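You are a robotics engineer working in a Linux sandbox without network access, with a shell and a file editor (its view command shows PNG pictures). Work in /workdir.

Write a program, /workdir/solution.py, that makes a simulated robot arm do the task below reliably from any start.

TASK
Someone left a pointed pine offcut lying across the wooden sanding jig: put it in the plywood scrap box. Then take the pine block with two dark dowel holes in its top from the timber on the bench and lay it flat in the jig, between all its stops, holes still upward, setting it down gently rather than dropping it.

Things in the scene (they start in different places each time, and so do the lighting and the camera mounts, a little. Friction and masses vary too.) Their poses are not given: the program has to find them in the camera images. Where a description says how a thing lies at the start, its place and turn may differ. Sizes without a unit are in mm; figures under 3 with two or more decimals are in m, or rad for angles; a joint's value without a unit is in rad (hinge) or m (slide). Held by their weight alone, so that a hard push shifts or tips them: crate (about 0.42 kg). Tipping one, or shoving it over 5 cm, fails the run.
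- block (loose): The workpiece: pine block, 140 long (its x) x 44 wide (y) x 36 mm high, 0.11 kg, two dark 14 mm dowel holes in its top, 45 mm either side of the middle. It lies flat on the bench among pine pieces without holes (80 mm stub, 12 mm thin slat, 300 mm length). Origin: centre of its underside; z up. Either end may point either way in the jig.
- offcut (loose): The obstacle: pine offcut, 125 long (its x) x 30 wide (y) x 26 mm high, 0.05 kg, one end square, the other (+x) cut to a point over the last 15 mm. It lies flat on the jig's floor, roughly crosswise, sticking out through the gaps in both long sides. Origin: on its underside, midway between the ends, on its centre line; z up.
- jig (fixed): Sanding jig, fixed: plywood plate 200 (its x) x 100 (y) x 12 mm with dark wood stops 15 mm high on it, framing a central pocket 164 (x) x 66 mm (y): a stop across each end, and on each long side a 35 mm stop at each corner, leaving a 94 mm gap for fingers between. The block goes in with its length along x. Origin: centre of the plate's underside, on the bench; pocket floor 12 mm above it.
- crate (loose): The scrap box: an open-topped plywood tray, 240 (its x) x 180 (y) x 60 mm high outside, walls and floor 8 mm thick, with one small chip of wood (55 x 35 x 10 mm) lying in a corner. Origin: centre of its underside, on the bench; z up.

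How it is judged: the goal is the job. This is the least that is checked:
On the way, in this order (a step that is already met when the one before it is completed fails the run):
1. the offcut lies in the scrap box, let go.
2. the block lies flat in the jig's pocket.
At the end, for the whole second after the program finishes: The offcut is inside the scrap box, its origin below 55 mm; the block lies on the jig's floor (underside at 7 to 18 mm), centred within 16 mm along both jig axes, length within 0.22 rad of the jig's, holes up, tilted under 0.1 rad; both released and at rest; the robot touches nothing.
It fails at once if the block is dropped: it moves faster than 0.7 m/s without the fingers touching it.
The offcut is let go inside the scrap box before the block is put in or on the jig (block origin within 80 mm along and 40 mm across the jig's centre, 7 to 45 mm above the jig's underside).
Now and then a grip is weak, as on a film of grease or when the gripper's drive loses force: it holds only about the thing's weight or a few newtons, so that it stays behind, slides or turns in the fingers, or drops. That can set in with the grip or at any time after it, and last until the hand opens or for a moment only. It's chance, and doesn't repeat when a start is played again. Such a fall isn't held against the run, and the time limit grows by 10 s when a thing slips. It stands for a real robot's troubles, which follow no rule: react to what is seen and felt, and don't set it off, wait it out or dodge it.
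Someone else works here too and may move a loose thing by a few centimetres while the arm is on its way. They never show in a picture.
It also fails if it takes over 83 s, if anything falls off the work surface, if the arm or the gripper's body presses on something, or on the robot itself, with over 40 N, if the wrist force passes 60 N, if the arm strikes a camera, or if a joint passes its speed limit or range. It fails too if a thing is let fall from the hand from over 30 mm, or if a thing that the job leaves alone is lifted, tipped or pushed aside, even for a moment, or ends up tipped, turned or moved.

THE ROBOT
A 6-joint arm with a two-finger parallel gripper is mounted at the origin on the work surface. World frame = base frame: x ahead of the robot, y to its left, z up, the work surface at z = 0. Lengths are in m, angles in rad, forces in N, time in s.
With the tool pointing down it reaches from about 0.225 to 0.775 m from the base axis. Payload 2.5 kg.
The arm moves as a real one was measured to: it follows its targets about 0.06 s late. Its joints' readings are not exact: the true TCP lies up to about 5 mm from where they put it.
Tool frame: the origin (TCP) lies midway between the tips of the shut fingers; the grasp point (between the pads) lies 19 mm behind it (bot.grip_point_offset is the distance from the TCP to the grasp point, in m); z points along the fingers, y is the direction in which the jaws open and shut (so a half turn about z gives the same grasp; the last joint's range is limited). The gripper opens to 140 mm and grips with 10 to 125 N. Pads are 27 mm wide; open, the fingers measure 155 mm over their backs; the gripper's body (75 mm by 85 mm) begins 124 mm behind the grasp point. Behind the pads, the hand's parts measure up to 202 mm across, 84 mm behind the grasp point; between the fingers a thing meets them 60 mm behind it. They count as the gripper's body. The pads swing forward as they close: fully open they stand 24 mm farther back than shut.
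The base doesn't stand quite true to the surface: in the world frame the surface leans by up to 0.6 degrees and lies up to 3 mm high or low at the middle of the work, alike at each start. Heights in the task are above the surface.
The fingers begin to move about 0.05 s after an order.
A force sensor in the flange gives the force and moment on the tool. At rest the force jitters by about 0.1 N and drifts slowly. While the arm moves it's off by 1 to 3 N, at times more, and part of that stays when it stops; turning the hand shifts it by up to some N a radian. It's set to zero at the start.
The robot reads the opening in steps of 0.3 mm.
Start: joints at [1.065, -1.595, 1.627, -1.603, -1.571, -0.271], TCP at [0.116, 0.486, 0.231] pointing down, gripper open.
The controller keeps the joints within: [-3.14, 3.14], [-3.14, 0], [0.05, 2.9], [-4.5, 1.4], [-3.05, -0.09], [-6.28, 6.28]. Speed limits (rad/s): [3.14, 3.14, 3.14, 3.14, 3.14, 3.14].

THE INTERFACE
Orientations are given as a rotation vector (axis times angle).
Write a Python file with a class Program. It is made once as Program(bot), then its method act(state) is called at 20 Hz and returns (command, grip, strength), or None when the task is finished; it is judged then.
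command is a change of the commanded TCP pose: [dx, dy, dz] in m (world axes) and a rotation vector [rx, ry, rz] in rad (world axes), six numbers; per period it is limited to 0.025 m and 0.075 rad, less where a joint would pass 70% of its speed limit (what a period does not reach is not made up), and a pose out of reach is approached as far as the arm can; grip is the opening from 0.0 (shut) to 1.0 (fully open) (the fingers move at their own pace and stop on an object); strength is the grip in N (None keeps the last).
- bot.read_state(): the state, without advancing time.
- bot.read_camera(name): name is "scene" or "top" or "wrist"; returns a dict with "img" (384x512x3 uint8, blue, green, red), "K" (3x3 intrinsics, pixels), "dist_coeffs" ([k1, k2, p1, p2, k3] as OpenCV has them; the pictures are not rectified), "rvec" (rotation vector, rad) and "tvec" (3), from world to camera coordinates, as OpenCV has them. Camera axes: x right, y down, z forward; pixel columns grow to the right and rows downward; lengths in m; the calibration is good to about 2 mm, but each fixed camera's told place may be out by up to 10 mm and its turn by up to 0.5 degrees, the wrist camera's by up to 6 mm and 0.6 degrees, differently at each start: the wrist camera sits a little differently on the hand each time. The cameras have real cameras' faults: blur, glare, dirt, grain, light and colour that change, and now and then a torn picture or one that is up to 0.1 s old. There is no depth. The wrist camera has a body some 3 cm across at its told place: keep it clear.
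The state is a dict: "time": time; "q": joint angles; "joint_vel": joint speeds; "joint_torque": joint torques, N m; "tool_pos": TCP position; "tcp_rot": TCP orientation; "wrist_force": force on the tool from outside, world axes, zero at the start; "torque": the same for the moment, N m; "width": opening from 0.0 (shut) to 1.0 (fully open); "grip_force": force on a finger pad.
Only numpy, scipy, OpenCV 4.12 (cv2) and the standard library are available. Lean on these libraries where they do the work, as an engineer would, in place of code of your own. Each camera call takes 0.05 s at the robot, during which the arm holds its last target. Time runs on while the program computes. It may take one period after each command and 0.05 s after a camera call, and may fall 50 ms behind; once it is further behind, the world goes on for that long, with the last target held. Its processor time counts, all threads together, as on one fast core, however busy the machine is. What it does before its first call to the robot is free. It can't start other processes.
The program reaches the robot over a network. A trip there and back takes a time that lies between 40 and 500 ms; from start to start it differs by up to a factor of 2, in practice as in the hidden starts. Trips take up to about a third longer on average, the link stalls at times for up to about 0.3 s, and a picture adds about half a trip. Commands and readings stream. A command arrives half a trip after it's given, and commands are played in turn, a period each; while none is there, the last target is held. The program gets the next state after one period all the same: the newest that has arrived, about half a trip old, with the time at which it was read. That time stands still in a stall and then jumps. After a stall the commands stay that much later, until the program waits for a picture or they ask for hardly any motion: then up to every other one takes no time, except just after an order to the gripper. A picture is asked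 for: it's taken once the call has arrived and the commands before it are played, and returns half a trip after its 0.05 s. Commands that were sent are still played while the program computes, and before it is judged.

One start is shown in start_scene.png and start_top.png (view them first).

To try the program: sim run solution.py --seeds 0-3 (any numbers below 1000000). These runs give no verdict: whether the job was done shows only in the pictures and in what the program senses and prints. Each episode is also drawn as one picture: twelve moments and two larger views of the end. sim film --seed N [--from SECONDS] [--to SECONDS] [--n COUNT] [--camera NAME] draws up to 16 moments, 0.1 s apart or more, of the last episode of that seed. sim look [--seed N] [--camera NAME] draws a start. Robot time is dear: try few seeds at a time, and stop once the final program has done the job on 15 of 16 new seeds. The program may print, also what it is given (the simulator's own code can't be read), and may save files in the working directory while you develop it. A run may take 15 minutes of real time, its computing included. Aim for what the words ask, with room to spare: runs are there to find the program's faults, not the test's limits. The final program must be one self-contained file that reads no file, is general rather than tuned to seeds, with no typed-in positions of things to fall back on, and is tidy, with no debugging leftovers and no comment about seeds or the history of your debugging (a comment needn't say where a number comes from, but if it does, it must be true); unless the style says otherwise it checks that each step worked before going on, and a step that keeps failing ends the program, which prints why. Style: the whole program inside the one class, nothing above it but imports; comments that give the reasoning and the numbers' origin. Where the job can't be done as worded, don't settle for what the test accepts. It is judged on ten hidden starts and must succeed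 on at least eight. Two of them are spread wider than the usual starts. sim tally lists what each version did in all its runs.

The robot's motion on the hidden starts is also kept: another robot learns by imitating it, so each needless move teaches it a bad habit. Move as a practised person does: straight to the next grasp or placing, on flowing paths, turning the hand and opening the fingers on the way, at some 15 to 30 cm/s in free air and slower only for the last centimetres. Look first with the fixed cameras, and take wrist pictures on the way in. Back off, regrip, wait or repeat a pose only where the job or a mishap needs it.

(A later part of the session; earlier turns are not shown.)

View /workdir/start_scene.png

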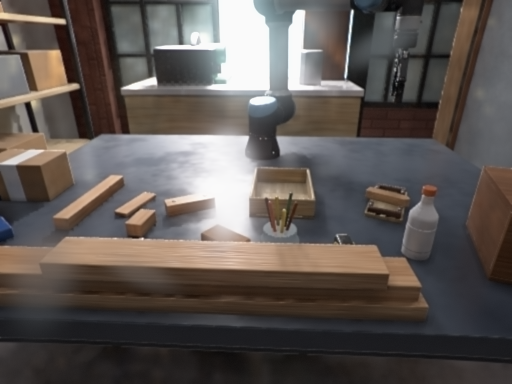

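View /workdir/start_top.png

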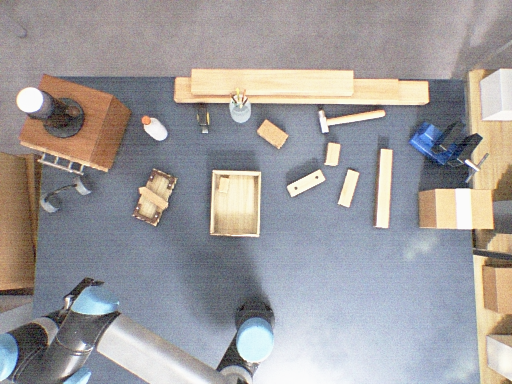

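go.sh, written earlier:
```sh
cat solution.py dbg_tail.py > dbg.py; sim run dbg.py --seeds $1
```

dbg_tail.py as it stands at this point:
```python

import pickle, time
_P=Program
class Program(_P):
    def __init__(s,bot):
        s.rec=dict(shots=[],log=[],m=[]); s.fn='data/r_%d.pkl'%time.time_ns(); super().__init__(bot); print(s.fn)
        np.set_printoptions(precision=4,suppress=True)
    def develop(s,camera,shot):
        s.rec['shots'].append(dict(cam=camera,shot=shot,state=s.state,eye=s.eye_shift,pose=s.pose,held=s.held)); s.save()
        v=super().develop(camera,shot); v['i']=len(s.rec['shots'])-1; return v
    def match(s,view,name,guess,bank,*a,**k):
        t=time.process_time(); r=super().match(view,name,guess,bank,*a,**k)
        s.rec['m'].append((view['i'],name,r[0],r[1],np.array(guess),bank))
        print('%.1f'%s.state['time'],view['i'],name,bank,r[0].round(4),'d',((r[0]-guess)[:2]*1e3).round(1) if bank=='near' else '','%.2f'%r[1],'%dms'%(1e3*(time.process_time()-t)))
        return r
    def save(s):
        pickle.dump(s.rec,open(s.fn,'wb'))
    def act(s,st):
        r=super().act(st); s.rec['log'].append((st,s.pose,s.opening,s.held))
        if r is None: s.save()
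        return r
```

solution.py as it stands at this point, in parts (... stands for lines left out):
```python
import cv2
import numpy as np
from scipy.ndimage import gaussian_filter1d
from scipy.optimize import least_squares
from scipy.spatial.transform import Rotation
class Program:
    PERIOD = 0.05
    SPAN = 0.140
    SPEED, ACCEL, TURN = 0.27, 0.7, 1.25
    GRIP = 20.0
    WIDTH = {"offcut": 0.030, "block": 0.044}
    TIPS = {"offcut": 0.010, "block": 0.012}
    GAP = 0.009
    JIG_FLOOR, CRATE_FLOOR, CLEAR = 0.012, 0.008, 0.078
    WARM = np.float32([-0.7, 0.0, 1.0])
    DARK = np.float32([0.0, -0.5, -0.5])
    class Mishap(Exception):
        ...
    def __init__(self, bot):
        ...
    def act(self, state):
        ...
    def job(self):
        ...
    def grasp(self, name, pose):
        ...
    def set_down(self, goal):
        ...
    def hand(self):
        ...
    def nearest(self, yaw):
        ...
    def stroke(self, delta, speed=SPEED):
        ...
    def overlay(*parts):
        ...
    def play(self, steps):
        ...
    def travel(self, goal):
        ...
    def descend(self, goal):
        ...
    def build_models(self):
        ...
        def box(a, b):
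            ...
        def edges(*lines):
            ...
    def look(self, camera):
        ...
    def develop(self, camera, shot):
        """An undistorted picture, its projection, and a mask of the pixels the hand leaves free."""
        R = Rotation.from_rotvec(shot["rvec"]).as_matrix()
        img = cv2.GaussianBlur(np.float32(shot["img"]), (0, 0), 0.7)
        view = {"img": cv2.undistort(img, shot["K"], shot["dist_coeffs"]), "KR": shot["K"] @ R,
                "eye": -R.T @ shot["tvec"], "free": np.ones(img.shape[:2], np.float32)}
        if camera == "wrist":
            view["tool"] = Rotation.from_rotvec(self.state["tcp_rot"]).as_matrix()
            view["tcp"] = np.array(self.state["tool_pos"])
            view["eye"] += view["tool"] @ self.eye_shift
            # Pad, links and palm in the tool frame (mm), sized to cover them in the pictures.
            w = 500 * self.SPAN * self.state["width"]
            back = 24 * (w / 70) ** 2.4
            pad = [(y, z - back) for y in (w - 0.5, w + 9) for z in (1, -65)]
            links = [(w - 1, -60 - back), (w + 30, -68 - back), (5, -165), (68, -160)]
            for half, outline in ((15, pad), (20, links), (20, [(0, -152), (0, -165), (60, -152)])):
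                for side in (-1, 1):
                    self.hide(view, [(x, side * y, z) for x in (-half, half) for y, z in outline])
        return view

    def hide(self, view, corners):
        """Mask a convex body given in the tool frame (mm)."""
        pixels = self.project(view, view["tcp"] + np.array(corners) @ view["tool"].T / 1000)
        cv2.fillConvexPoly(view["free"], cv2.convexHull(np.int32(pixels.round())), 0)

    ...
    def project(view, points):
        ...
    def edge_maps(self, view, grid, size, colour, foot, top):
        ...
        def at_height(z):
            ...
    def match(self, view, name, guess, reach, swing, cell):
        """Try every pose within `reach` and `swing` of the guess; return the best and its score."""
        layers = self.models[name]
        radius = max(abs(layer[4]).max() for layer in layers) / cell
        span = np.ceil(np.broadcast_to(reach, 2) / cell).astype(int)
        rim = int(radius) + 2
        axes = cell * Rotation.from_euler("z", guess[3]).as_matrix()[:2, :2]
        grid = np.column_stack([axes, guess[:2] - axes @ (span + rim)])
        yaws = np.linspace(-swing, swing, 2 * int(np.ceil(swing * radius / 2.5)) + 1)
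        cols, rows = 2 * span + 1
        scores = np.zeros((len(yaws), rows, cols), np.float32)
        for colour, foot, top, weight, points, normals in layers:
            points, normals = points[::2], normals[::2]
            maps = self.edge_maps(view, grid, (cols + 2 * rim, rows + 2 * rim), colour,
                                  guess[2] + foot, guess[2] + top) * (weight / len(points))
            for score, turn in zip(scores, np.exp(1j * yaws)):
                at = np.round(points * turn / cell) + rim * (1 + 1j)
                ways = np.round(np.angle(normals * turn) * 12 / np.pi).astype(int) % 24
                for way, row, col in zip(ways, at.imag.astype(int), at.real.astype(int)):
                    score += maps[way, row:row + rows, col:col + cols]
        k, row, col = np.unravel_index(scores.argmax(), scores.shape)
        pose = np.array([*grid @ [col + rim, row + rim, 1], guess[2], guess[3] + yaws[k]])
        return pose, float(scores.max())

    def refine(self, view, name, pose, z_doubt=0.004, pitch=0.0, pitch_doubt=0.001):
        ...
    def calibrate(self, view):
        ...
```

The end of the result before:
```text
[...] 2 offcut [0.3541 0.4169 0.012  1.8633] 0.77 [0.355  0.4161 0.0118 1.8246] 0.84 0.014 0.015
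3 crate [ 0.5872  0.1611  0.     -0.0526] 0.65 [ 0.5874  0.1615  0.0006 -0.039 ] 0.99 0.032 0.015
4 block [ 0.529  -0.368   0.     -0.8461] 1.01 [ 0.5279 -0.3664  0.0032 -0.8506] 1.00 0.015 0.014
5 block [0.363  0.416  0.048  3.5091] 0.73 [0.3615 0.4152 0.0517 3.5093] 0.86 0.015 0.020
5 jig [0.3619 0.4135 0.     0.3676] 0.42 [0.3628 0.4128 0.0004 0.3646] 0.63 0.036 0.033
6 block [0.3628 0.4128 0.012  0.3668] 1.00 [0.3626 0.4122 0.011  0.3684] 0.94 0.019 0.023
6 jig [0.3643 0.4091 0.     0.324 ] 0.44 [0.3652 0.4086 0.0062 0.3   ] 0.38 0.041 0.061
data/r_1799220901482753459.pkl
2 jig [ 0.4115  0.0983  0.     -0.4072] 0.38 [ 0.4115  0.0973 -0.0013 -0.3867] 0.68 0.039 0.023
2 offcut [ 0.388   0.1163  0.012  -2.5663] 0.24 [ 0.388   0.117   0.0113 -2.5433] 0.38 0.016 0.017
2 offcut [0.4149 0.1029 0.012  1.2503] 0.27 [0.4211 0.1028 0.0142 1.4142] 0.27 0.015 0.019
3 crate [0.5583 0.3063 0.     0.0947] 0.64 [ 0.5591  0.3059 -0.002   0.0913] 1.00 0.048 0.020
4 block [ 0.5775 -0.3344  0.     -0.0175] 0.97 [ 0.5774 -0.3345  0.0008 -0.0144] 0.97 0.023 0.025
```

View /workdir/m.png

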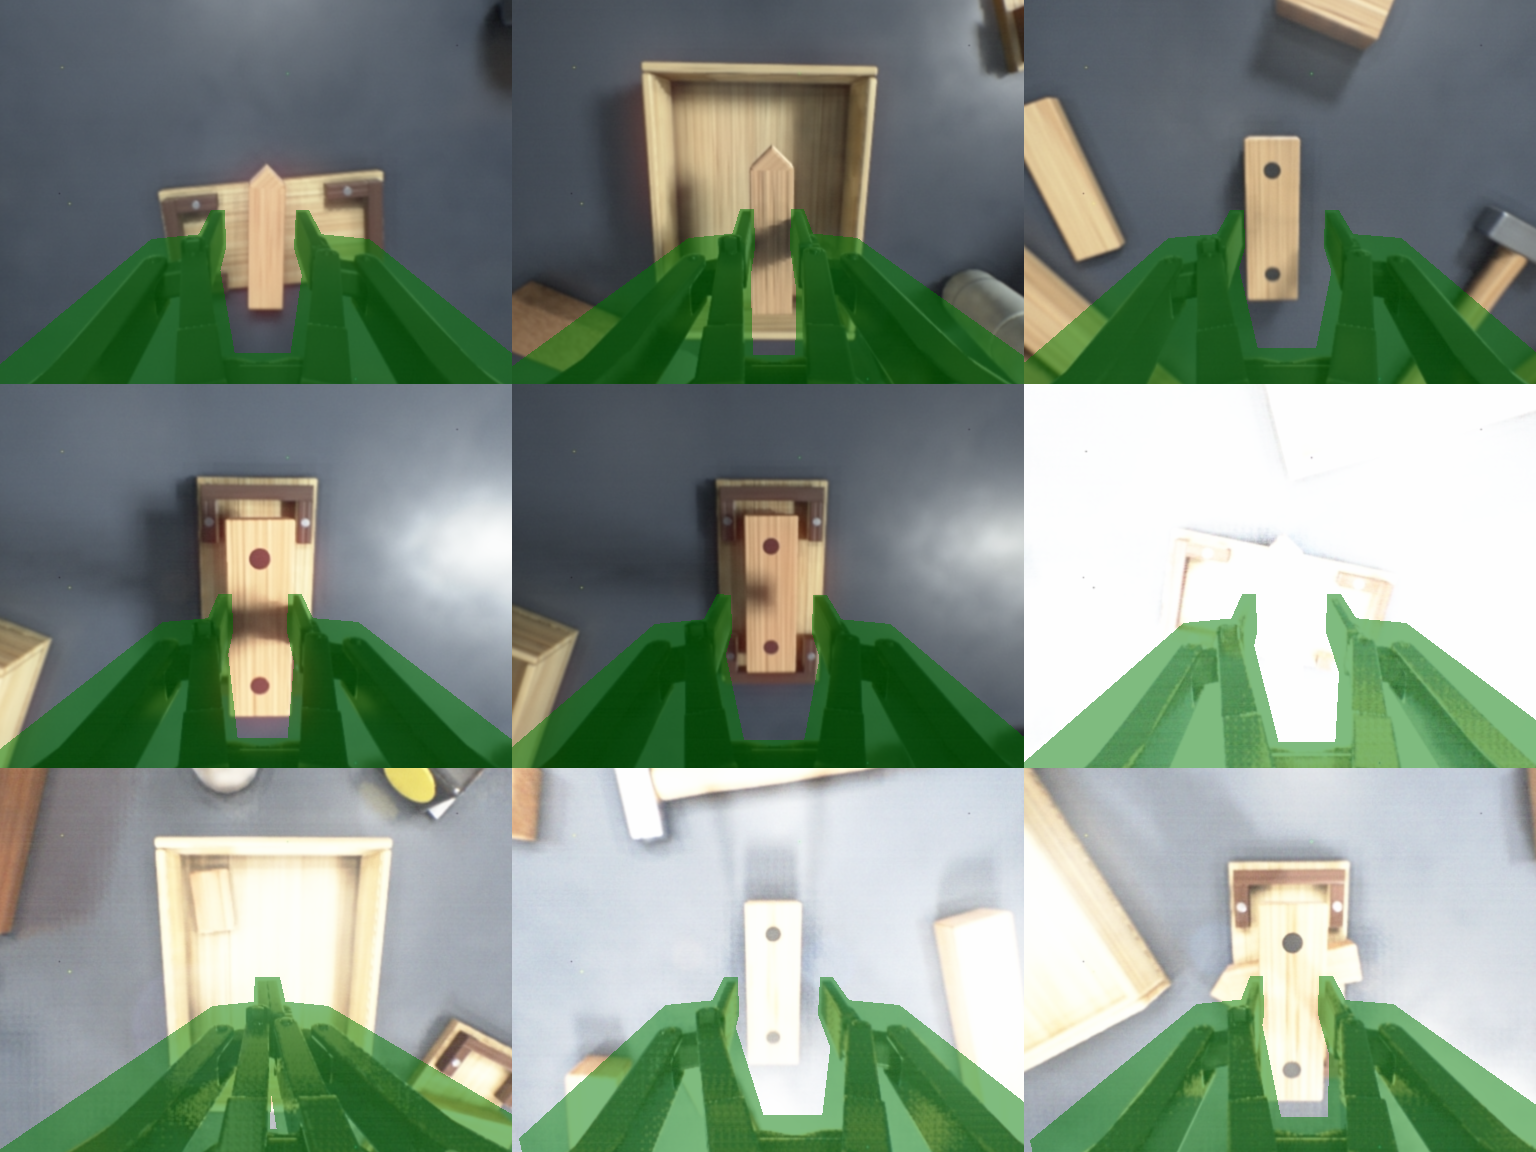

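```bash
cd /workdir; cat > head.py <<'E'
import cv2
import numpy as np
from scipy.ndimage import gaussian_filter1d
from scipy.optimize import least_squares
from scipy.spatial.transform import Rotation


class Program:
    """Put the offcut in the scrap box, then lay the holed block in the jig.

    The top camera finds everything to a centimetre or two. Just short of each grasp or placing,
    a wrist picture gives the rest, and shows whether something was moved or has slipped.
    Things are recognised by their outlines, since glare can wash out all colour.

    A pose is (x, y, z, yaw) in m and rad; the hand always points down and grips across a
    thing's length. The job is one generator that yields a change of pose per period.
    """

    # From the descriptions of the robot and the things.
    PERIOD = 0.05
    SPAN = 0.140
    SIZE = {"offcut": (0.125, 0.030, 0.026), "block": (0.140, 0.044, 0.036)}
    FLOOR = {"crate": 0.008, "jig": 0.012}

    # Free-air pace: m/s, m/s^2, and rad/s of yaw (under the 1.5 that a command may ask for).
    SPEED, ACCEL, TURN = 0.27, 0.7, 1.25
    # Over ten times the block's weight, yet a thing that meets an obstacle slides in the pads
    # before the wrist is overloaded.
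    GRIP = 15.0
    # Fingertips above the underside of the thing gripped; beside the block they pass over the slat.
    TIPS = {"offcut": 0.009, "block": 0.014}
    # Room beside each open pad: little at the block, which lies among other timber.
    GAP = {"offcut": 0.012, "block": 0.008}
    # Whatever hangs lowest travels 22 mm above the crate's rim, the highest thing on the way.
    CLEAR = 0.082
    # Wrist pictures are taken with the fingertips this far above the thing to be gripped.
    HOVER = 0.022

    # Weights of blue, green, red. WARM sets wood off from the blue-grey bench and hardly sees
    # shadows; DARK sets the stops and the dowel holes off from pale wood.
    WARM = np.float32([-0.7, 0.0, 1.0])
    DARK = np.float32([0.0, -0.5, -0.5])

    class Mishap(Exception):
        """A step went wrong, but may be tried again."""

    class GiveUp(Exception):
        """The job cannot be finished."""

    def __init__(self, bot):
        cv2.setNumThreads(1)
        self.bot = bot
        self.models = self.build_models()
        self.pose = None              # as commanded
        self.opening = self.SPAN
        self.held = None
        self.at = {}                  # where each thing is believed to be
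        self.astray = False           # the thing being moved may lie anywhere, and askew
        self.top_shift = None         # the top camera's error, once the wrist camera has shown it
        self.mount = None             # the wrist camera's told pose on the hand
        self.eye_shift = np.zeros(3)  # and its true place relative to that, in the tool frame
        self.steps = self.job()

    def act(self, state):
        self.state = state
        if self.pose is None:
            self.pose = self.home = self.hand_pose(
                state["tool_pos"], Rotation.from_rotvec(state["tcp_rot"]).as_matrix())
        step = next(self.steps, None)
        if step is None:
            return None
        self.pose = self.pose + step
        return [*step[:3], 0.0, 0.0, step[3]], self.opening / self.SPAN, self.GRIP

    # ------------------------------------------------------------------ the job

    def job(self):
        try:
            self.calibrate()
            self.survey(("jig", "crate", "block"))
            yield from self.deliver("offcut", "crate")
            yield from self.deliver("block", "jig")
            print("Done: the offcut is in the scrap box and the block lies in the jig.")
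        except self.GiveUp as why:
            print(f"Stopped: {why}.")

    def deliver(self, name, target):
        self.astray = False
        for _ in range(5):
            try:
                sure = yield from self.approach(name)
                if self.astray and sure and self.is_delivered(name):
                    return
                yield from self.grasp(name, sure)
                yield from self.place(name, target)
                return
            except self.Mishap as why:
                print(f"{why}; trying again.")
                self.held, self.astray = None, True
                self.opening = self.open_for(name)
        yield from self.rise(self.CLEAR)
        raise self.GiveUp(f"five tries did not get the {name} into the {target}")

    def approach(self, name):
        """Bring the open hand over a thing and locate it; False if it could not be seen there."""
        self.opening = self.open_for(name)
        for attempt in range(4):
            x, y, z, yaw = self.at[name]
            height = self.CLEAR if self.astray else z + self.SIZE[name][2] + self.HOVER
            yield from self.travel([x, y, height, self.nearest(yaw)])
            for _ in range(2):
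                view = self.look("wrist")
                if self.top_shift is None:
                    self.register(view)
                pose, fit = self.locate(view, name)
                agrees = np.linalg.norm((pose - self.at[name])[:2]) < 0.008
                # A faint outline will do if it lies just where the top camera put it.
                if fit > 0.55 or (agrees and fit > 0.2 and not self.astray):
                    break
            else:
                if not self.astray:
                    return False
                yield from self.travel(self.home)
                self.survey((name,))
                continue
            self.at[name] = pose if fit > 0.55 else np.array([*pose[:2], *self.at[name][2:]])
            # Far to one side, a thing is partly behind the fingers: look again from above it.
            if np.linalg.norm((pose - self.pose)[:2]) < 0.025 or fit > 0.8:
                return True
        raise self.GiveUp(f"the wrist camera cannot make out the {name}")

    def grasp(self, name, sure):
        goal = self.grasp_pose(name)
        if sure:
            touched = yield from self.lower(goal)
        else:
            # Unseen, it may have been moved, and a fingertip could land on it: feel the way.
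            touched = yield from self.lower([*goal[:2], goal[2] + self.SIZE[name][2] - 0.004, goal[3]])
            touched = touched or (yield from self.feel(goal[2], 4.0))
        if touched:
            raise self.Mishap(f"The fingers met something beside the {name}")
        self.opening = 0.0
        yield from self.wait(lambda: self.state["grip_force"] > 0.6 * self.GRIP or self.gap() < 0.015)
        # The offcut may have rolled onto its side, which makes it 4 mm narrower.
        if abs(self.gap() - self.SIZE[name][1]) > 0.007:
            raise self.Mishap(f"The fingers missed the {name}")
        if self.state["grip_force"] < 0.6 * self.GRIP:
            raise self.Mishap(f"The grip on the {name} is weak")
        self.held = name
        # The pads have centred and squared it; only its offset along them and its height remain.
        self.in_hand = self.relative(self.at[name], self.pose) * [1, 0, 1, 0]

    def place(self, name, target):
        # Stop with the load above the crate's rim, or 20 mm above the jig's 27 mm stops.
        over = self.at[target] + [0, 0, self.CLEAR if target == "crate" else 0.047, 0]
        yield from self.travel(self.hand_for(over))
        view = self.look("wrist")
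        pitch, doubt = self.check_load(view)
        pose, fit = self.find(view, target, self.at[target], *((0.07, 0.5) if target == "crate" else (0.02, 0.1)))
        if fit > 0.45:
            self.at[target] = pose
        else:
            doubt += 0.005

        # Down briskly until the load's lowest corner is nearly there, then by feel. A load that
        # has turned in the pads is pressed a little harder, which turns it level again.
        goal = self.hand_for(self.at[target] + [0, 0, self.FLOOR[target], 0])
        droop = self.SIZE[name][0] / 2 * abs(np.sin(pitch))
        touched = yield from self.lower(goal + [0, 0, droop + doubt, 0])
        # A slippery load rides up the pads unfelt, so the search ends before the fingertips land.
        lowest = max(goal[2] - doubt - 0.003, self.at[target][2] + self.FLOOR[target] + 0.003)
        if not touched:
            yield from self.feel(lowest, 3.0 if droop < 0.004 else 8.0)
        self.at[name] = self.absolute(self.in_hand, self.pose)
        short = self.pose[2] - goal[2]
        if short > 0.02:
            yield from self.rise(self.CLEAR - self.in_hand[2])
            raise self.GiveUp(f"something is in the {name}'s way in the {target}")

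        self.held, self.opening = None, self.open_for(name)
        if not (yield from self.wait(lambda: self.gap() > self.opening - self.GAP[name])):
            raise self.GiveUp(f"the fingers do not let go of the {name}")
        if target == "jig":
            yield from self.rise(self.CLEAR)
            self.inspect(name)
        if not self.is_delivered(name):
            raise self.Mishap(f"The {name} does not lie properly in the {target}")

    def is_delivered(self, name):
        if name == "block":
            # The pocket leaves 12 and 11 mm of play; an end up on a stop lifts the middle by 7.5 mm.
            x, y, z, yaw = self.relative(self.at[name], self.at["jig"])
            return max(abs(x), abs(y)) < 0.013 and z < self.FLOOR["jig"] + 0.006 and abs(np.sin(yaw)) < 0.15
        ends = [self.relative(self.absolute([x, 0, 0, 0], self.at[name]), self.at["crate"]) for x in (-0.06, 0.06)]
        return bool((np.abs(ends)[:, :3] < [0.115, 0.085, 0.035]).all())

    def grasp_pose(self, name):
        """Grip as near the middle as the jig's stops and the crate's walls allow."""
        x, y, z, yaw = self.at[name]
        middle = np.array([x, y, z + self.TIPS[name], self.nearest(yaw)])
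        # Each pad's footprint (27 x 7.5 mm) with 2 mm to spare.
        pads = [[a, side * (self.opening / 2 + b), 0, 0] for a in np.linspace(-0.0155, 0.0155, 5)
                for b in (-0.002, 0.004, 0.0095) for side in (-1, 1)]
        for above_stops in (False, True):
            if above_stops:
                middle[2] = max(middle[2], self.at["jig"][2] + 0.030)
            for slide in sorted(np.arange(-0.03, 0.031, 0.005), key=abs):
                goal = self.absolute([slide, 0, 0, 0], middle)
                tips = [self.absolute(pad, goal) for pad in pads]
                x, y, z, _ = np.abs([self.relative(tip, self.at["jig"]) for tip in tips]).T
                on_stop = (x < 0.094) & (y < 0.045) & (z < 0.029) & ((x > 0.082) | ((x > 0.047) & (y > 0.033)))
                on_plate = (x < 0.100) & (y < 0.050) & (z < 0.015)
                x, y, z, _ = np.abs([self.relative(tip, self.at["crate"]) for tip in tips]).T
                on_wall = (x < 0.120) & (y < 0.090) & (z < 0.063) & ((x > 0.112) | (y > 0.082))
                if not (on_stop | on_plate | on_wall).any():
                    return goal
        raise self.GiveUp(f"there is no room for the fingers beside the {name}")

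    # ------------------------------------------------------------------ poses

    @staticmethod
    def hand_pose(position, axes):
        return np.append(position, np.arctan2(axes[1, 0], axes[0, 0]))

    @staticmethod
    def absolute(pose, frame):
        c, s = np.cos(frame[3]), np.sin(frame[3])
        return np.add(frame, [c * pose[0] - s * pose[1], s * pose[0] + c * pose[1], pose[2], pose[3]])

    def relative(self, pose, frame):
        return self.absolute(np.subtract(pose, frame), [0, 0, 0, -frame[3]]) + [0, 0, 0, frame[3]]

    def nearest(self, yaw):
        """Of the hand's yaws half a turn apart, the closest that keeps the last joint in range."""
        now = np.clip(self.pose[3], -2.5, 2.5)
        return now + (yaw - now + np.pi / 2) % np.pi - np.pi / 2

    def hand_for(self, pose):
        """The hand's pose that puts the load at `pose`, either way round."""
        return self.absolute(-self.in_hand, [*pose[:3], self.nearest(pose[3])])

    def gap(self):
        return self.state["width"] * self.SPAN

    def open_for(self, name):
        return self.SIZE[name][1] + 2 * self.GAP[name]

    # ------------------------------------------------------------------ moving

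    def stroke(self, delta, speed=SPEED):
        """The steps of one straight move that speeds up and slows down smoothly."""
        length = max(np.linalg.norm(delta[:3]), abs(delta[3]) * speed / self.TURN, 1e-5)
        ramp = min(speed / self.ACCEL, np.sqrt(length / self.ACCEL))
        total = length / (ramp * self.ACCEL) + ramp
        n = int(np.ceil(total / self.PERIOD))
        t = (np.arange(n) + 0.5) * total / n
        pace = 1 - np.cos(np.pi * np.minimum(np.minimum(t, total - t) / ramp, 1))
        return np.outer(pace / pace.sum(), delta)

    def blend(self, *strokes):
        """Play (first period, steps) strokes on top of each other, which rounds the corners."""
        steps = np.zeros((max(first + len(part) for first, part in strokes), 4))
        for first, part in strokes:
            steps[first:first + len(part)] += part
        for step in steps:
            yield step
            if self.held and self.gap() < self.SIZE[self.held][1] - 0.009:
                self.at[self.held] = np.array([*self.state["tool_pos"][:2], 0, self.pose[3]])
                for share in (0.75, 0.5, 0.25, 0):
                    yield step * share * [1, 1, step[2] > 0, 1]
                raise self.Mishap(f"The {self.held} slipped out of the fingers")

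    def rise(self, height):
        yield from self.blend((0, self.stroke([0, 0, max(height - self.pose[2], 0), 0])))

    def travel(self, goal):
        """One arc: up clear of everything, across while turning, and down to the goal."""
        delta = np.asarray(goal) - self.pose
        clear = self.CLEAR - (self.in_hand[2] if self.held else 0)
        lift = max(clear - self.pose[2], delta[2], 0)
        up = self.stroke([0, 0, lift, 0])
        across = self.stroke(delta * [1, 1, 0, 1])
        down = self.stroke([0, 0, delta[2] - lift, 0], 0.15)
        # The way across starts so gently that it can begin halfway up. It ends before the way
        # down does, so that a picture taken on arrival is true even if it is 0.1 s old.
        turn_in = len(up) // 2
        settle = max(turn_in + len(across) + 2 - len(down), len(up) - 1)
        yield from self.blend((0, up), (turn_in, across), (settle, down))

    def lower(self, goal):
        """Line up with the goal while starting down to it; True if something stopped the hand."""
        delta = np.asarray(goal) - self.pose
        across = self.stroke(delta * [1, 1, 0, 1])
        down = self.stroke(delta * [0, 0, 1, 0], 0.10)
        rest = self.state["wrist_force"][2]
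        for step in self.blend((0, across), (max(len(across) - 4, 0), down)):
            yield step
            # Motion alone shifts the force reading by up to 3 N or so.
            if self.state["wrist_force"][2] - rest > 8:
                yield from self.unload()
                return True
        return False

    def feel(self, lowest, force):
        """Creep down until the wrist feels `force`; False if it gets to `lowest` without.

        Contact builds up some 20 N per mm and the readings come late, so the command never leads
        the measured height by over 1.6 mm. That also halts the creep while the link stalls.
        """
        yield from self.wait(lambda: self.state["tool_pos"][2] - self.pose[2] < 0.0016)
        readings = []
        for _ in range(200):
            readings.append(self.state["wrist_force"][2])
            if readings[-1] - np.median(readings[:4]) > force:
                yield from self.unload()
                return True
            if self.state["tool_pos"][2] < lowest + 0.0003:
                break
            depth = max(self.state["tool_pos"][2] - 0.0016, lowest)
            yield from self.blend((0, [[0, 0, np.clip(depth - self.pose[2], -0.0006, 0), 0]]))
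        return False

    def unload(self):
        """Take back the motion that was commanded beyond the point of contact."""
        yield np.array([0, 0, np.clip(self.state["tool_pos"][2] - self.pose[2], 0, 0.024), 0])

    def wait(self, done, seconds=1.5):
        for _ in range(int(seconds / self.PERIOD)):
            if done():
                return True
            yield np.zeros(4)
        return False

    # ------------------------------------------------------------------ finding things

    def calibrate(self):
        """Find where the wrist camera really sits, from where the open pads appear in its picture.

        A shift stands in for its error in turn too, which is near enough close to the fingertips.
        """
        # A pad's outline as the camera sees it, tool frame, mm: 27 wide, 7.5 thick, 24 back.
        outline = np.array([(-13.5, 70, -59), (-13.5, 70, -24), (13.5, 70, -24), (13.5, 77.5, -24), (13.5, 77.5, -59)])
        for _ in range(3):
            view = self.look("wrist")
            grey = cv2.GaussianBlur(view["img"].mean(2), (0, 0), 0.7)
            slope = np.dstack(np.gradient(grey)[::-1])
            slope /= np.sqrt(cv2.GaussianBlur((slope ** 2).sum(2), (0, 0), 2) + 4)[..., None]
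            pads = np.array([outline * [1, -1, 1], outline[::-1]]) @ view["tool"].T / 1000 + view["hand"][:3]
            points = np.linspace(pads[:, :-1], pads[:, 1:], 12, axis=2)[:, :, 1:-1].reshape(-1, 3)
            along = np.repeat(np.diff(self.project(view, pads), axis=1).reshape(-1, 2), 10, 0)
            normals = along[:, ::-1] * [1, -1] / np.linalg.norm(along, axis=1)[:, None]
            best = np.zeros(3)
            for step, n in ((0.0015, 6), (0.0004, 4)):
                shifts = best + step * (np.indices((2 * n + 1,) * 3).reshape(3, -1).T - n)
                pixels = self.project(view, points - (shifts @ view["tool"].T)[:, None])
                scores = abs((cv2.remap(slope, pixels, None, cv2.INTER_LINEAR) * normals).sum(2).mean(1))
                best = shifts[scores.argmax()]
            if scores.max() > 0.6:
                self.eye_shift = best
                return
        print("The pads do not show clearly; using the wrist camera's told place.")

    def survey(self, names):
        """Search the whole bench in front of the arm with the top camera."""
        # Scores that other things on the bench seldom reach; up to 0.1 less will do at a pinch.
        needed = {"jig": 0.55, "crate": 0.70, "block": 0.65, "offcut": 0.55}
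        best = dict.fromkeys(names, 0.0)
        for _ in range(3):
            view = self.look("top")
            for name in names:
                if best[name] >= needed[name]:
                    continue
                pose, _ = self.match(view, name, np.array([0.5, 0, 0, 0]), (0.3, 0.58), np.pi / 2, 0.004)
                _, score = self.match(view, name, pose, 0.004, 0.06, 0.004)
                if score > best[name]:
                    pose, _ = self.match(view, name, pose, 0.006, 0.1, 0.002)
                    best[name], self.at[name] = score, pose + (0 if self.top_shift is None else self.top_shift)
                    if name == "jig":
                        across = pose + [0, 0, self.FLOOR["jig"], np.pi / 2]
                        self.at["offcut"], _ = self.match(view, "offcut", across, 0.036, 0.7, 0.003)
            if all(best[name] >= needed[name] for name in names):
                return
        for name in names:
            if best[name] < needed[name] - 0.1:
                raise self.GiveUp(f"the top camera does not show the {name} lying flat and right way up")

    def register(self, view):
        """The jig is fixed, so the two cameras' disagreement about it corrects all other places."""
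        pose, fit = self.find(view, "jig", self.at["jig"], 0.03, 0.1)
        if fit > 0.45:
            self.top_shift = (pose - self.at["jig"]) * [1, 1, 1, 0]
            self.at = {name: place + self.top_shift for name, place in self.at.items()} | {"jig": pose}

    def locate(self, view, name):
        """A loose thing in a wrist picture: near where it was, or after a mishap anywhere in sight."""
        if not self.astray:
            return self.find(view, name, self.at[name], 0.06, 0.7)
        # It may lie on the bench, in the crate or the jig, on other timber or on the crate's rim.
        guesses = [np.array([*self.at[name][:2], z, self.at[name][3]]) for z in (0.003, 0.015, 0.035, 0.06)]
        pose, _ = max((self.match(view, name, guess, 0.12, np.pi / 2, 0.003) for guess in guesses), key=lambda m: m[1])
        pose, _, fit = self.refine(view, name, pose, 0.012, pitch_doubt=0.15)
        pose[2] = max(pose[2], -0.003)
        return pose, fit

    def check_load(self, view):
        """Measure how the load sits in the pads, then mask it: (pitch, doubt about its height)."""
        expected = self.absolute(self.in_hand, view["hand"])
        pose, _ = self.match(view, self.held, expected, (0.02, 0.002), 0.0, 0.002)
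        pose, pitch, fit = self.refine(view, self.held, pose, 0.004, pitch_doubt=0.03)
        if fit < 0.65:
            pose, pitch, fit = max(
                (self.refine(view, self.held, pose - [0, 0, slide, 0], 0.006, tilt, 0.1)
                 for slide in (0, 0.012) for tilt in (-0.4, -0.2, 0, 0.2, 0.4)), key=lambda found: found[2])
        if fit > 0.55:
            self.in_hand = self.relative(pose, view["hand"]) * [1, 1, 1, 0]
        length, width, height = 1000 * np.array(self.SIZE[self.held])
        x, _, z, _ = 1000 * self.in_hand
        self.hide(view, [(x + a * (length / 2 + 3), b * (width / 2 + 2), -z - c * height)
                         for a in (-1, 1) for b in (-1, 1) for c in (0, 1)])
        return (pitch, 0.003) if fit > 0.55 else (0.0, 0.015)

    def inspect(self, name):
        """See where a thing lies after letting go. If glare hides it, it is where it was felt to land."""
        for _ in range(2):
            view = self.look("wrist")
            pose, _ = self.match(view, name, self.at[name], 0.04, 0.5, 0.002)
            pose, _, fit = self.refine(view, name, pose, 0.006, pitch_doubt=0.05)
            if fit > 0.55:
                self.at[name] = pose
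                if self.is_delivered(name):
                    return
        if fit <= 0.55:
            print(f"The {name} does not show clearly after letting go.")

    def find(self, view, name, guess, reach, swing):
        pose, _ = self.match(view, name, guess, reach, swing, 0.002)
        pose, _, fit = self.refine(view, name, pose)
        return pose, fit

E
python3 - <<'E'
v=open('vis2.py').read()
v=v.replace('''            view["tool"] = Rotation.from_rotvec(self.state["tcp_rot"]).as_matrix()
            view["tcp"] = np.array(self.state["tool_pos"])
''','''            if self.mount is None:
                tool = Rotation.from_rotvec(self.state["tcp_rot"]).as_matrix()
                self.mount = R @ tool, (view["eye"] - self.state["tool_pos"]) @ tool
            # The hand's pose at the very moment of the picture follows from the camera's.
            view["tool"] = R.T @ self.mount[0]
            view["hand"] = self.hand_pose(view["eye"] - view["tool"] @ self.mount[1], view["tool"])
''').replace('view["tcp"]','view["hand"][:3]').replace('500 * self.SPAN * self.state["width"]','500 * self.gap()')
v=v.replace('''            links = [(w - 1, -60 - back), (w + 30, -68 - back), (5, -165), (68, -160)]
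            for half, outline in ((15, pad), (20, links), (20, [(0, -152), (0, -165), (60, -152)])):''','''            links = [(w - 1, -62 - back), (w + 13, -62 - back), (w + 27, -79 - back), (5, -165), (52, -160)]
            palm = [(0, -152), (0, -165), (50, -152)]
            for half, outline in ((15, pad), (19, links), (20, palm)):''')
v=v.replace('''        cols, rows = 2 * span + 1
''','''        if name == "offcut":
            yaws = np.append(yaws, yaws + np.pi)  # its point may be at either end
        cols, rows = 2 * span + 1
''')
h=open('head.py').read().replace("return self.absolute(np.subtract(pose, frame), [0, 0, 0, -frame[3]]) + [0, 0, 0, frame[3]]","return self.absolute(np.subtract(pose, frame), [0, 0, 0, -frame[3]]) + [0, 0, 0, frame[3]]")
h=h.replace('''                pose, _ = self.match(view, name, np.array([0.5, 0, 0, 0]), (0.3, 0.58), np.pi / 2, 0.004)
                _, score = self.match(view, name, pose, 0.004, 0.06, 0.004)
''','''                pose, score = self.match(view, name, np.array([0.5, 0, 0, 0]), (0.3, 0.58), np.pi / 2, 0.004)
''')
open('solution.py','w').write(h+v)
E
cat > dbg_tail.py <<'E'

import pickle, time
_P=Program
class Program(_P):
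    def __init__(s,bot):
        s.rec=dict(shots=[],log=[],m=[]); s.fn='data/r_%d.pkl'%time.time_ns(); super().__init__(bot); print(s.fn)
        np.set_printoptions(precision=4,suppress=True)
    def develop(s,camera,shot):
        s.rec['shots'].append(dict(cam=camera,shot=shot,state=s.state,eye=s.eye_shift,pose=s.pose,held=s.held,at=dict(s.at))); s.save()
        v=super().develop(camera,shot); v['i']=len(s.rec['shots'])-1; return v
    def match(s,view,name,guess,reach,swing,cell):
        r=super().match(view,name,guess,reach,swing,cell); s.last=(guess,r[1])
        if cell==.004: print(name,'%.2f'%r[1],end='\n' if name=='block' else ' ')
        return r
    def refine(s,view,name,*a,**k):
        r=super().refine(view,name,*a,**k); g,sc=s.last
        s.rec['m'].append((view['i'],name,r[0],r[2],np.array(g),r[1]))
        print('%.1f'%s.state['time'],view['i'],name,r[0].round(3),'d',((r[0]-g)[:3]*1e3).round(1),'p%.2f s%.2f f%.2f'%(r[1],sc,r[2]))
        return r
    def feel(s,lowest,force):
        z=s.pose[2]; r=yield from super().feel(lowest,force); print('  feel',r,'%.1f mm'%(1e3*(z-s.state['tool_pos'][2]))); return r
    def save(s):
        pickle.dump(s.rec,open(s.fn,'wb'))
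    def act(s,st):
        r=super().act(st); s.rec['log'].append((st,s.pose,s.opening,s.held))
        if s.held and st['grip_force']<9 and not getattr(s,'w',0): print('%.1f low grip'%st['time'],st['grip_force'],st['width']*140)
        s.w=s.held and st['grip_force']<9
        if r is None: s.save()
        return r
E
sh go.sh 0-3
```

```text
seed 0: ran (18.57 s, 0.43 s of it while the program computed)
  peaks (forces smoothed over 0.04 s; joint_speed as a share of its limit): {'wrist_N': 17.35, 'joint_speed': 0.52}
  printed:
    data/r_1799221269623063128.pkl
    jig 0.73 crate 0.92 block 0.93
    3.0 2 jig [ 0.411  0.097 -0.002 -0.385] d [-5.9 -6.1 -1.9] p0.00 s0.54 f0.83
    3.0 2 offcut [0.42  0.1   0.013 1.396] d [-2.2  0.8  3.2] p0.00 s0.64 f0.89
    5.8 3 offcut [0.542 0.305 0.082 0.112] d [-18.4  -1.    1.4] p0.01 s0.16 f0.47
    5.8 3 offcut [0.541 0.302 0.084 0.091] d [-18.6  -4.    3. ] p-0.44 s0.16 f0.32
    5.8 3 offcut [0.54  0.305 0.082 0.135] d [-19.8  -1.1   1.5] p-0.23 s0.16 f0.47
    5.8 3 offcut [0.549 0.305 0.089 0.052] d [-11.3  -1.3   7.9] p0.09 s0.16 f0.58
    5.8 3 offcut [0.551 0.306 0.089 0.057] d [-9.1 -0.   8.8] p0.27 s0.16 f0.63
    5.8 3 offcut [0.552 0.306 0.091 0.027] d [-8.3  0.  10.1] p0.36 s0.16 f0.71
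    5.8 3 offcut [0.547 0.304 0.076 0.129] d [-13.4  -1.9  -4.9] p-0.36 s0.16 f0.39
    5.8 3 offcut [0.543 0.304 0.071 0.136] d [-17.   -1.8 -10. ] p-0.20 s0.16 f0.36
    5.8 3 offcut [0.545 0.304 0.075 0.078] d [-15.1  -1.9  -5.7] p0.15 s0.16 f0.63
    5.8 3 offcut [0.546 0.306 0.083 0.09 ] d [-14.4  -0.1   2. ] p0.36 s0.16 f0.48
    5.8 3 offcut [0.551 0.306 0.09  0.032] d [-8.6 -0.2  8.8] p0.33 s0.16 f0.70
    5.8 3 crate [ 0.559  0.306 -0.002  0.092] d [-1.  -0.2  0.1] p0.00 s0.66 f1.00
    6.4 low grip 6.864492818713188 29.591999999999995
      feel True 9.2 mm
    11.5 4 block [ 0.577 -0.334  0.    -0.015] d [-2.9  3.6  2.3] p0.00 s1.00 f1.00
    15.0 5 block [ 0.411  0.097  0.045 -0.381] d [-0.2  0.1 -0.4] p0.02 s0.63 f0.83
    15.0 5 jig [ 0.412  0.098  0.    -0.389] d [0.8 0.7 2.2] p0.00 s0.35 f0.79
      feel True 7.0 mm
    17.2 6 block [ 0.414  0.097  0.012 -0.388] d [ 2.  -0.4  1.9] p-0.02 s0.55 f0.62
    Done: the offcut is in the scrap box and the block lies in the jig.
seed 1: ran (18.26 s, 0.25 s of it while the program computed)
  peaks (forces smoothed over 0.04 s; joint_speed as a share of its limit): {'wrist_N': 15.11, 'joint_speed': 0.48}
  printed:
    data/r_1799221269625107280.pkl
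    jig 0.72 crate 0.94 block 0.87
    1.9 2 jig [0.363 0.415 0.    0.359] d [  9.6 -13.7   0.3] p0.00 s0.40 f0.68
    1.9 2 offcut [0.355 0.416 0.012 1.824] d [ 3.1 -4.3 -0.6] p0.00 s0.76 f0.87
    5.1 3 offcut [0.59  0.169 0.08  3.097] d [ 0.5  0.7 -2.2] p0.02 s0.32 f0.79
    5.1 3 crate [ 0.587  0.161  0.    -0.039] d [-2.3 -6.8  0.1] p-0.00 s0.73 f0.99
      feel True 6.2 mm
    9.9 4 block [ 0.528 -0.366  0.003 -0.85 ] d [-5.7 -4.6  2.8] p-0.00 s0.97 f1.00
    14.6 5 block [ 0.365  0.415  0.046 -2.779] d [ 1.8  0.5 -2.9] p0.03 s0.73 f0.94
    14.6 5 jig [ 0.363  0.413 -0.     0.36 ] d [-0.6 -2.4 -0.6] p-0.00 s0.37 f0.76
      feel True 9.7 mm
    16.9 6 block [0.363 0.412 0.008 3.506] d [ 0.1 -0.2  0.4] p0.04 s1.01 f0.99
    Done: the offcut is in the scrap box and the block lies in the jig.
seed 2: ran (46.21 s, 0.76 s of it while the program computed)
  peaks (forces smoothed over 0.04 s; joint_speed as a share of its limit): {'wrist_N': 41.41, 'joint_speed': 0.56}; upsets: ['block was moved 19 mm at 3.4 s']
  printed:
    data/r_1799221269629760323.pkl
    jig 0.70 crate 0.92 block 0.96
    3.0 2 jig [ 0.471  0.115 -0.001 -0.337] d [-9.9 -6.9 -1.3] p-0.00 s0.45 f0.72
    3.0 2 offcut [0.473 0.115 0.01  1.19 ] d [ 2.1  0.2 -0.3] p0.00 s0.71 f0.86
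    6.0 3 offcut [ 0.53   0.338  0.078 -0.172] d [-2.6  0.7 -2.9] p0.02 s0.25 f0.83
    6.0 3 crate [ 0.534  0.335 -0.004 -0.185] d [ 1.9 -2.3 -2.7] p-0.00 s0.65 f1.00
      feel True 4.7 mm
    10.2 4 block [ 0.458 -0.092 -0.001  0.63 ] d [14.5 -7.2  0.1] p0.00 s0.92 f1.00
    13.0 5 block [ 0.472  0.115  0.049 -0.338] d [0.7 0.4 0.2] p0.00 s0.73 f0.80
    13.0 5 jig [ 0.488  0.109 -0.002 -0.334] d [17.1 -5.1 -1.1] p0.00 s0.33 f0.58
      feel False -2.0 mm
    26.1 6 block [ 0.492  0.108  0.016 -0.336] d [ 3.1 -1.2  3.7] p-0.11 s0.91 f0.90
    26.3 7 block [ 0.492  0.108  0.016 -0.335] d [ 0.1 -0.  -0.1] p-0.11 s0.83 f0.86
    The block does not lie properly in the jig; trying again.
    26.7 8 block [ 0.492  0.108  0.017 -0.335] d [  0.1  -0.  -43.5] p-0.12 s0.49 f0.89
    28.9 9 block [ 0.486  0.111  0.042 -0.337] d [-2.1  1.3 -2.9] p-0.08 s0.59 f0.82
    28.9 9 jig [ 0.488  0.11  -0.003 -0.331] d [-0.6  0.3 -0.6] p0.00 s0.31 f0.59
      feel True 4.4 mm
    31.0 10 block [ 0.49   0.109  0.016 -0.331] d [ 2.3 -1.   3. ] p-0.11 s0.88 f0.85
    31.1 11 block [ 0.49   0.109  0.017 -0.331] d [ 0.3 -0.1  0.5] p-0.11 s0.84 f0.88
    The block does not lie properly in the jig; trying again.
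    31.5 12 block [ 0.491  0.109  0.017 -0.329] d [  0.3   0.1 -42.7] p-0.12 s0.53 f0.95
    33.7 13 block [ 0.487  0.111  0.044 -0.336] d [-0.8  0.9 -0.8] p-0.10 s0.57 f0.97
    33.7 13 jig [ 0.488  0.11  -0.003 -0.33 ] d [ 0.1 -0.1 -0.4] p0.00 s0.30 f0.57
      feel True 2.7 mm
    35.5 14 block [ 0.488  0.109  0.016 -0.331] d [ 0.5 -0.6  0.3] p-0.11 s0.86 f0.90
    35.7 15 block [ 0.489  0.109  0.017 -0.331] d [ 0.2 -0.   0.3] p-0.11 s0.85 f0.88
    The block does not lie properly in the jig; trying again.
    36.0 16 block [ 0.489  0.109  0.017 -0.331] d [  0.3  -0.  -42.8] p-0.12 s0.50 f0.92
    38.3 17 block [ 0.487  0.111  0.047 -0.334] d [-0.7  0.9 -0.8] p-0.10 s0.58 f0.94
    38.3 17 jig [ 0.488  0.11  -0.003 -0.334] d [ 0.2 -0.   0.1] p0.00 s0.29 f0.60
      feel True 2.7 mm
    40.1 18 block [ 0.489  0.109  0.017 -0.335] d [ 0.5 -0.6  0.2] p-0.11 s0.86 f0.89
    40.3 19 block [ 0.489  0.109  0.016 -0.334] d [-0.   0.1 -0.2] p-0.11 s0.93 f0.98
    The block does not lie properly in the jig; trying again.
    40.6 20 block [ 0.489  0.109  0.017 -0.335] d [  0.5  -0.2 -42.6] p-0.12 s0.49 f0.89
    42.8 21 block [ 0.487  0.111  0.043 -0.338] d [-0.8  0.8 -0.9] p-0.10 s0.58 f0.97
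    42.8 21 jig [ 0.488  0.11  -0.004 -0.332] d [-0.4  0.1 -0.7] p0.00 s0.30 f0.59
      feel True 2.1 mm
    44.6 22 block [ 0.488  0.109  0.017 -0.332] d [ 0.6 -0.6  0.3] p-0.11 s0.85 f0.89
    44.7 23 block [ 0.489  0.109  0.017 -0.332] d [ 0.1 -0.   0.2] p-0.11 s0.85 f0.88
    The block does not lie properly in the jig; trying again.
    Stopped: five tries did not get the block into the jig.
seed 3: ran (28.02 s, 0.29 s of it while the program computed)
  peaks (forces smoothed over 0.04 s; joint_speed as a share of its limit): {'wrist_N': 43.05, 'joint_speed': 0.55}; upsets: ['block was moved 25 mm at 7.9 s']
  printed:
    data/r_1799221269631364714.pkl
    jig 0.66 crate 0.97 block 0.92
    2.4 2 jig [ 0.404  0.332 -0.002  0.067] d [-1.3  1.4 -1.7] p0.00 s0.45 f0.74
    2.4 2 offcut [0.398 0.33  0.011 1.591] d [ 2.5 -1.1  1.1] p0.00 s0.84 f0.95
    5.4 3 offcut [0.527 0.075 0.079 3.008] d [-0.  -0.5 -2.3] p0.03 s0.44 f0.93
    5.4 3 crate [ 0.526  0.074 -0.002 -0.141] d [-0.7 -1.5 -0.2] p-0.00 s0.68 f0.93
      feel True 4.6 mm
    9.4 4 block [ 0.502 -0.219  0.    -1.362] d [-16.4  23.7   2.2] p-0.00 s0.97 f1.00
    13.6 5 block [ 0.404  0.331  0.047 -3.074] d [-0.4 -0.5  0.3] p0.00 s0.84 f0.94
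    13.6 5 jig [ 0.387  0.33  -0.003  0.063] d [-17.5  -1.5  -1.3] p-0.00 s0.32 f0.60
      feel False -2.3 mm
    26.7 6 block [0.388 0.33  0.011 3.202] d [ 1.4  0.3 -1. ] p-0.05 s0.98 f0.87
    Done: the offcut is in the scrap box and the block lies in the jig.
seed 0 drawn, picture: /workdir/pics/film_19_0.png
seed 1 drawn, picture: /workdir/pics/film_19_1.png
seed 2 drawn, picture: /workdir/pics/film_19_2.png
seed 3 drawn, picture: /workdir/pics/film_19_3.png
4 run
```

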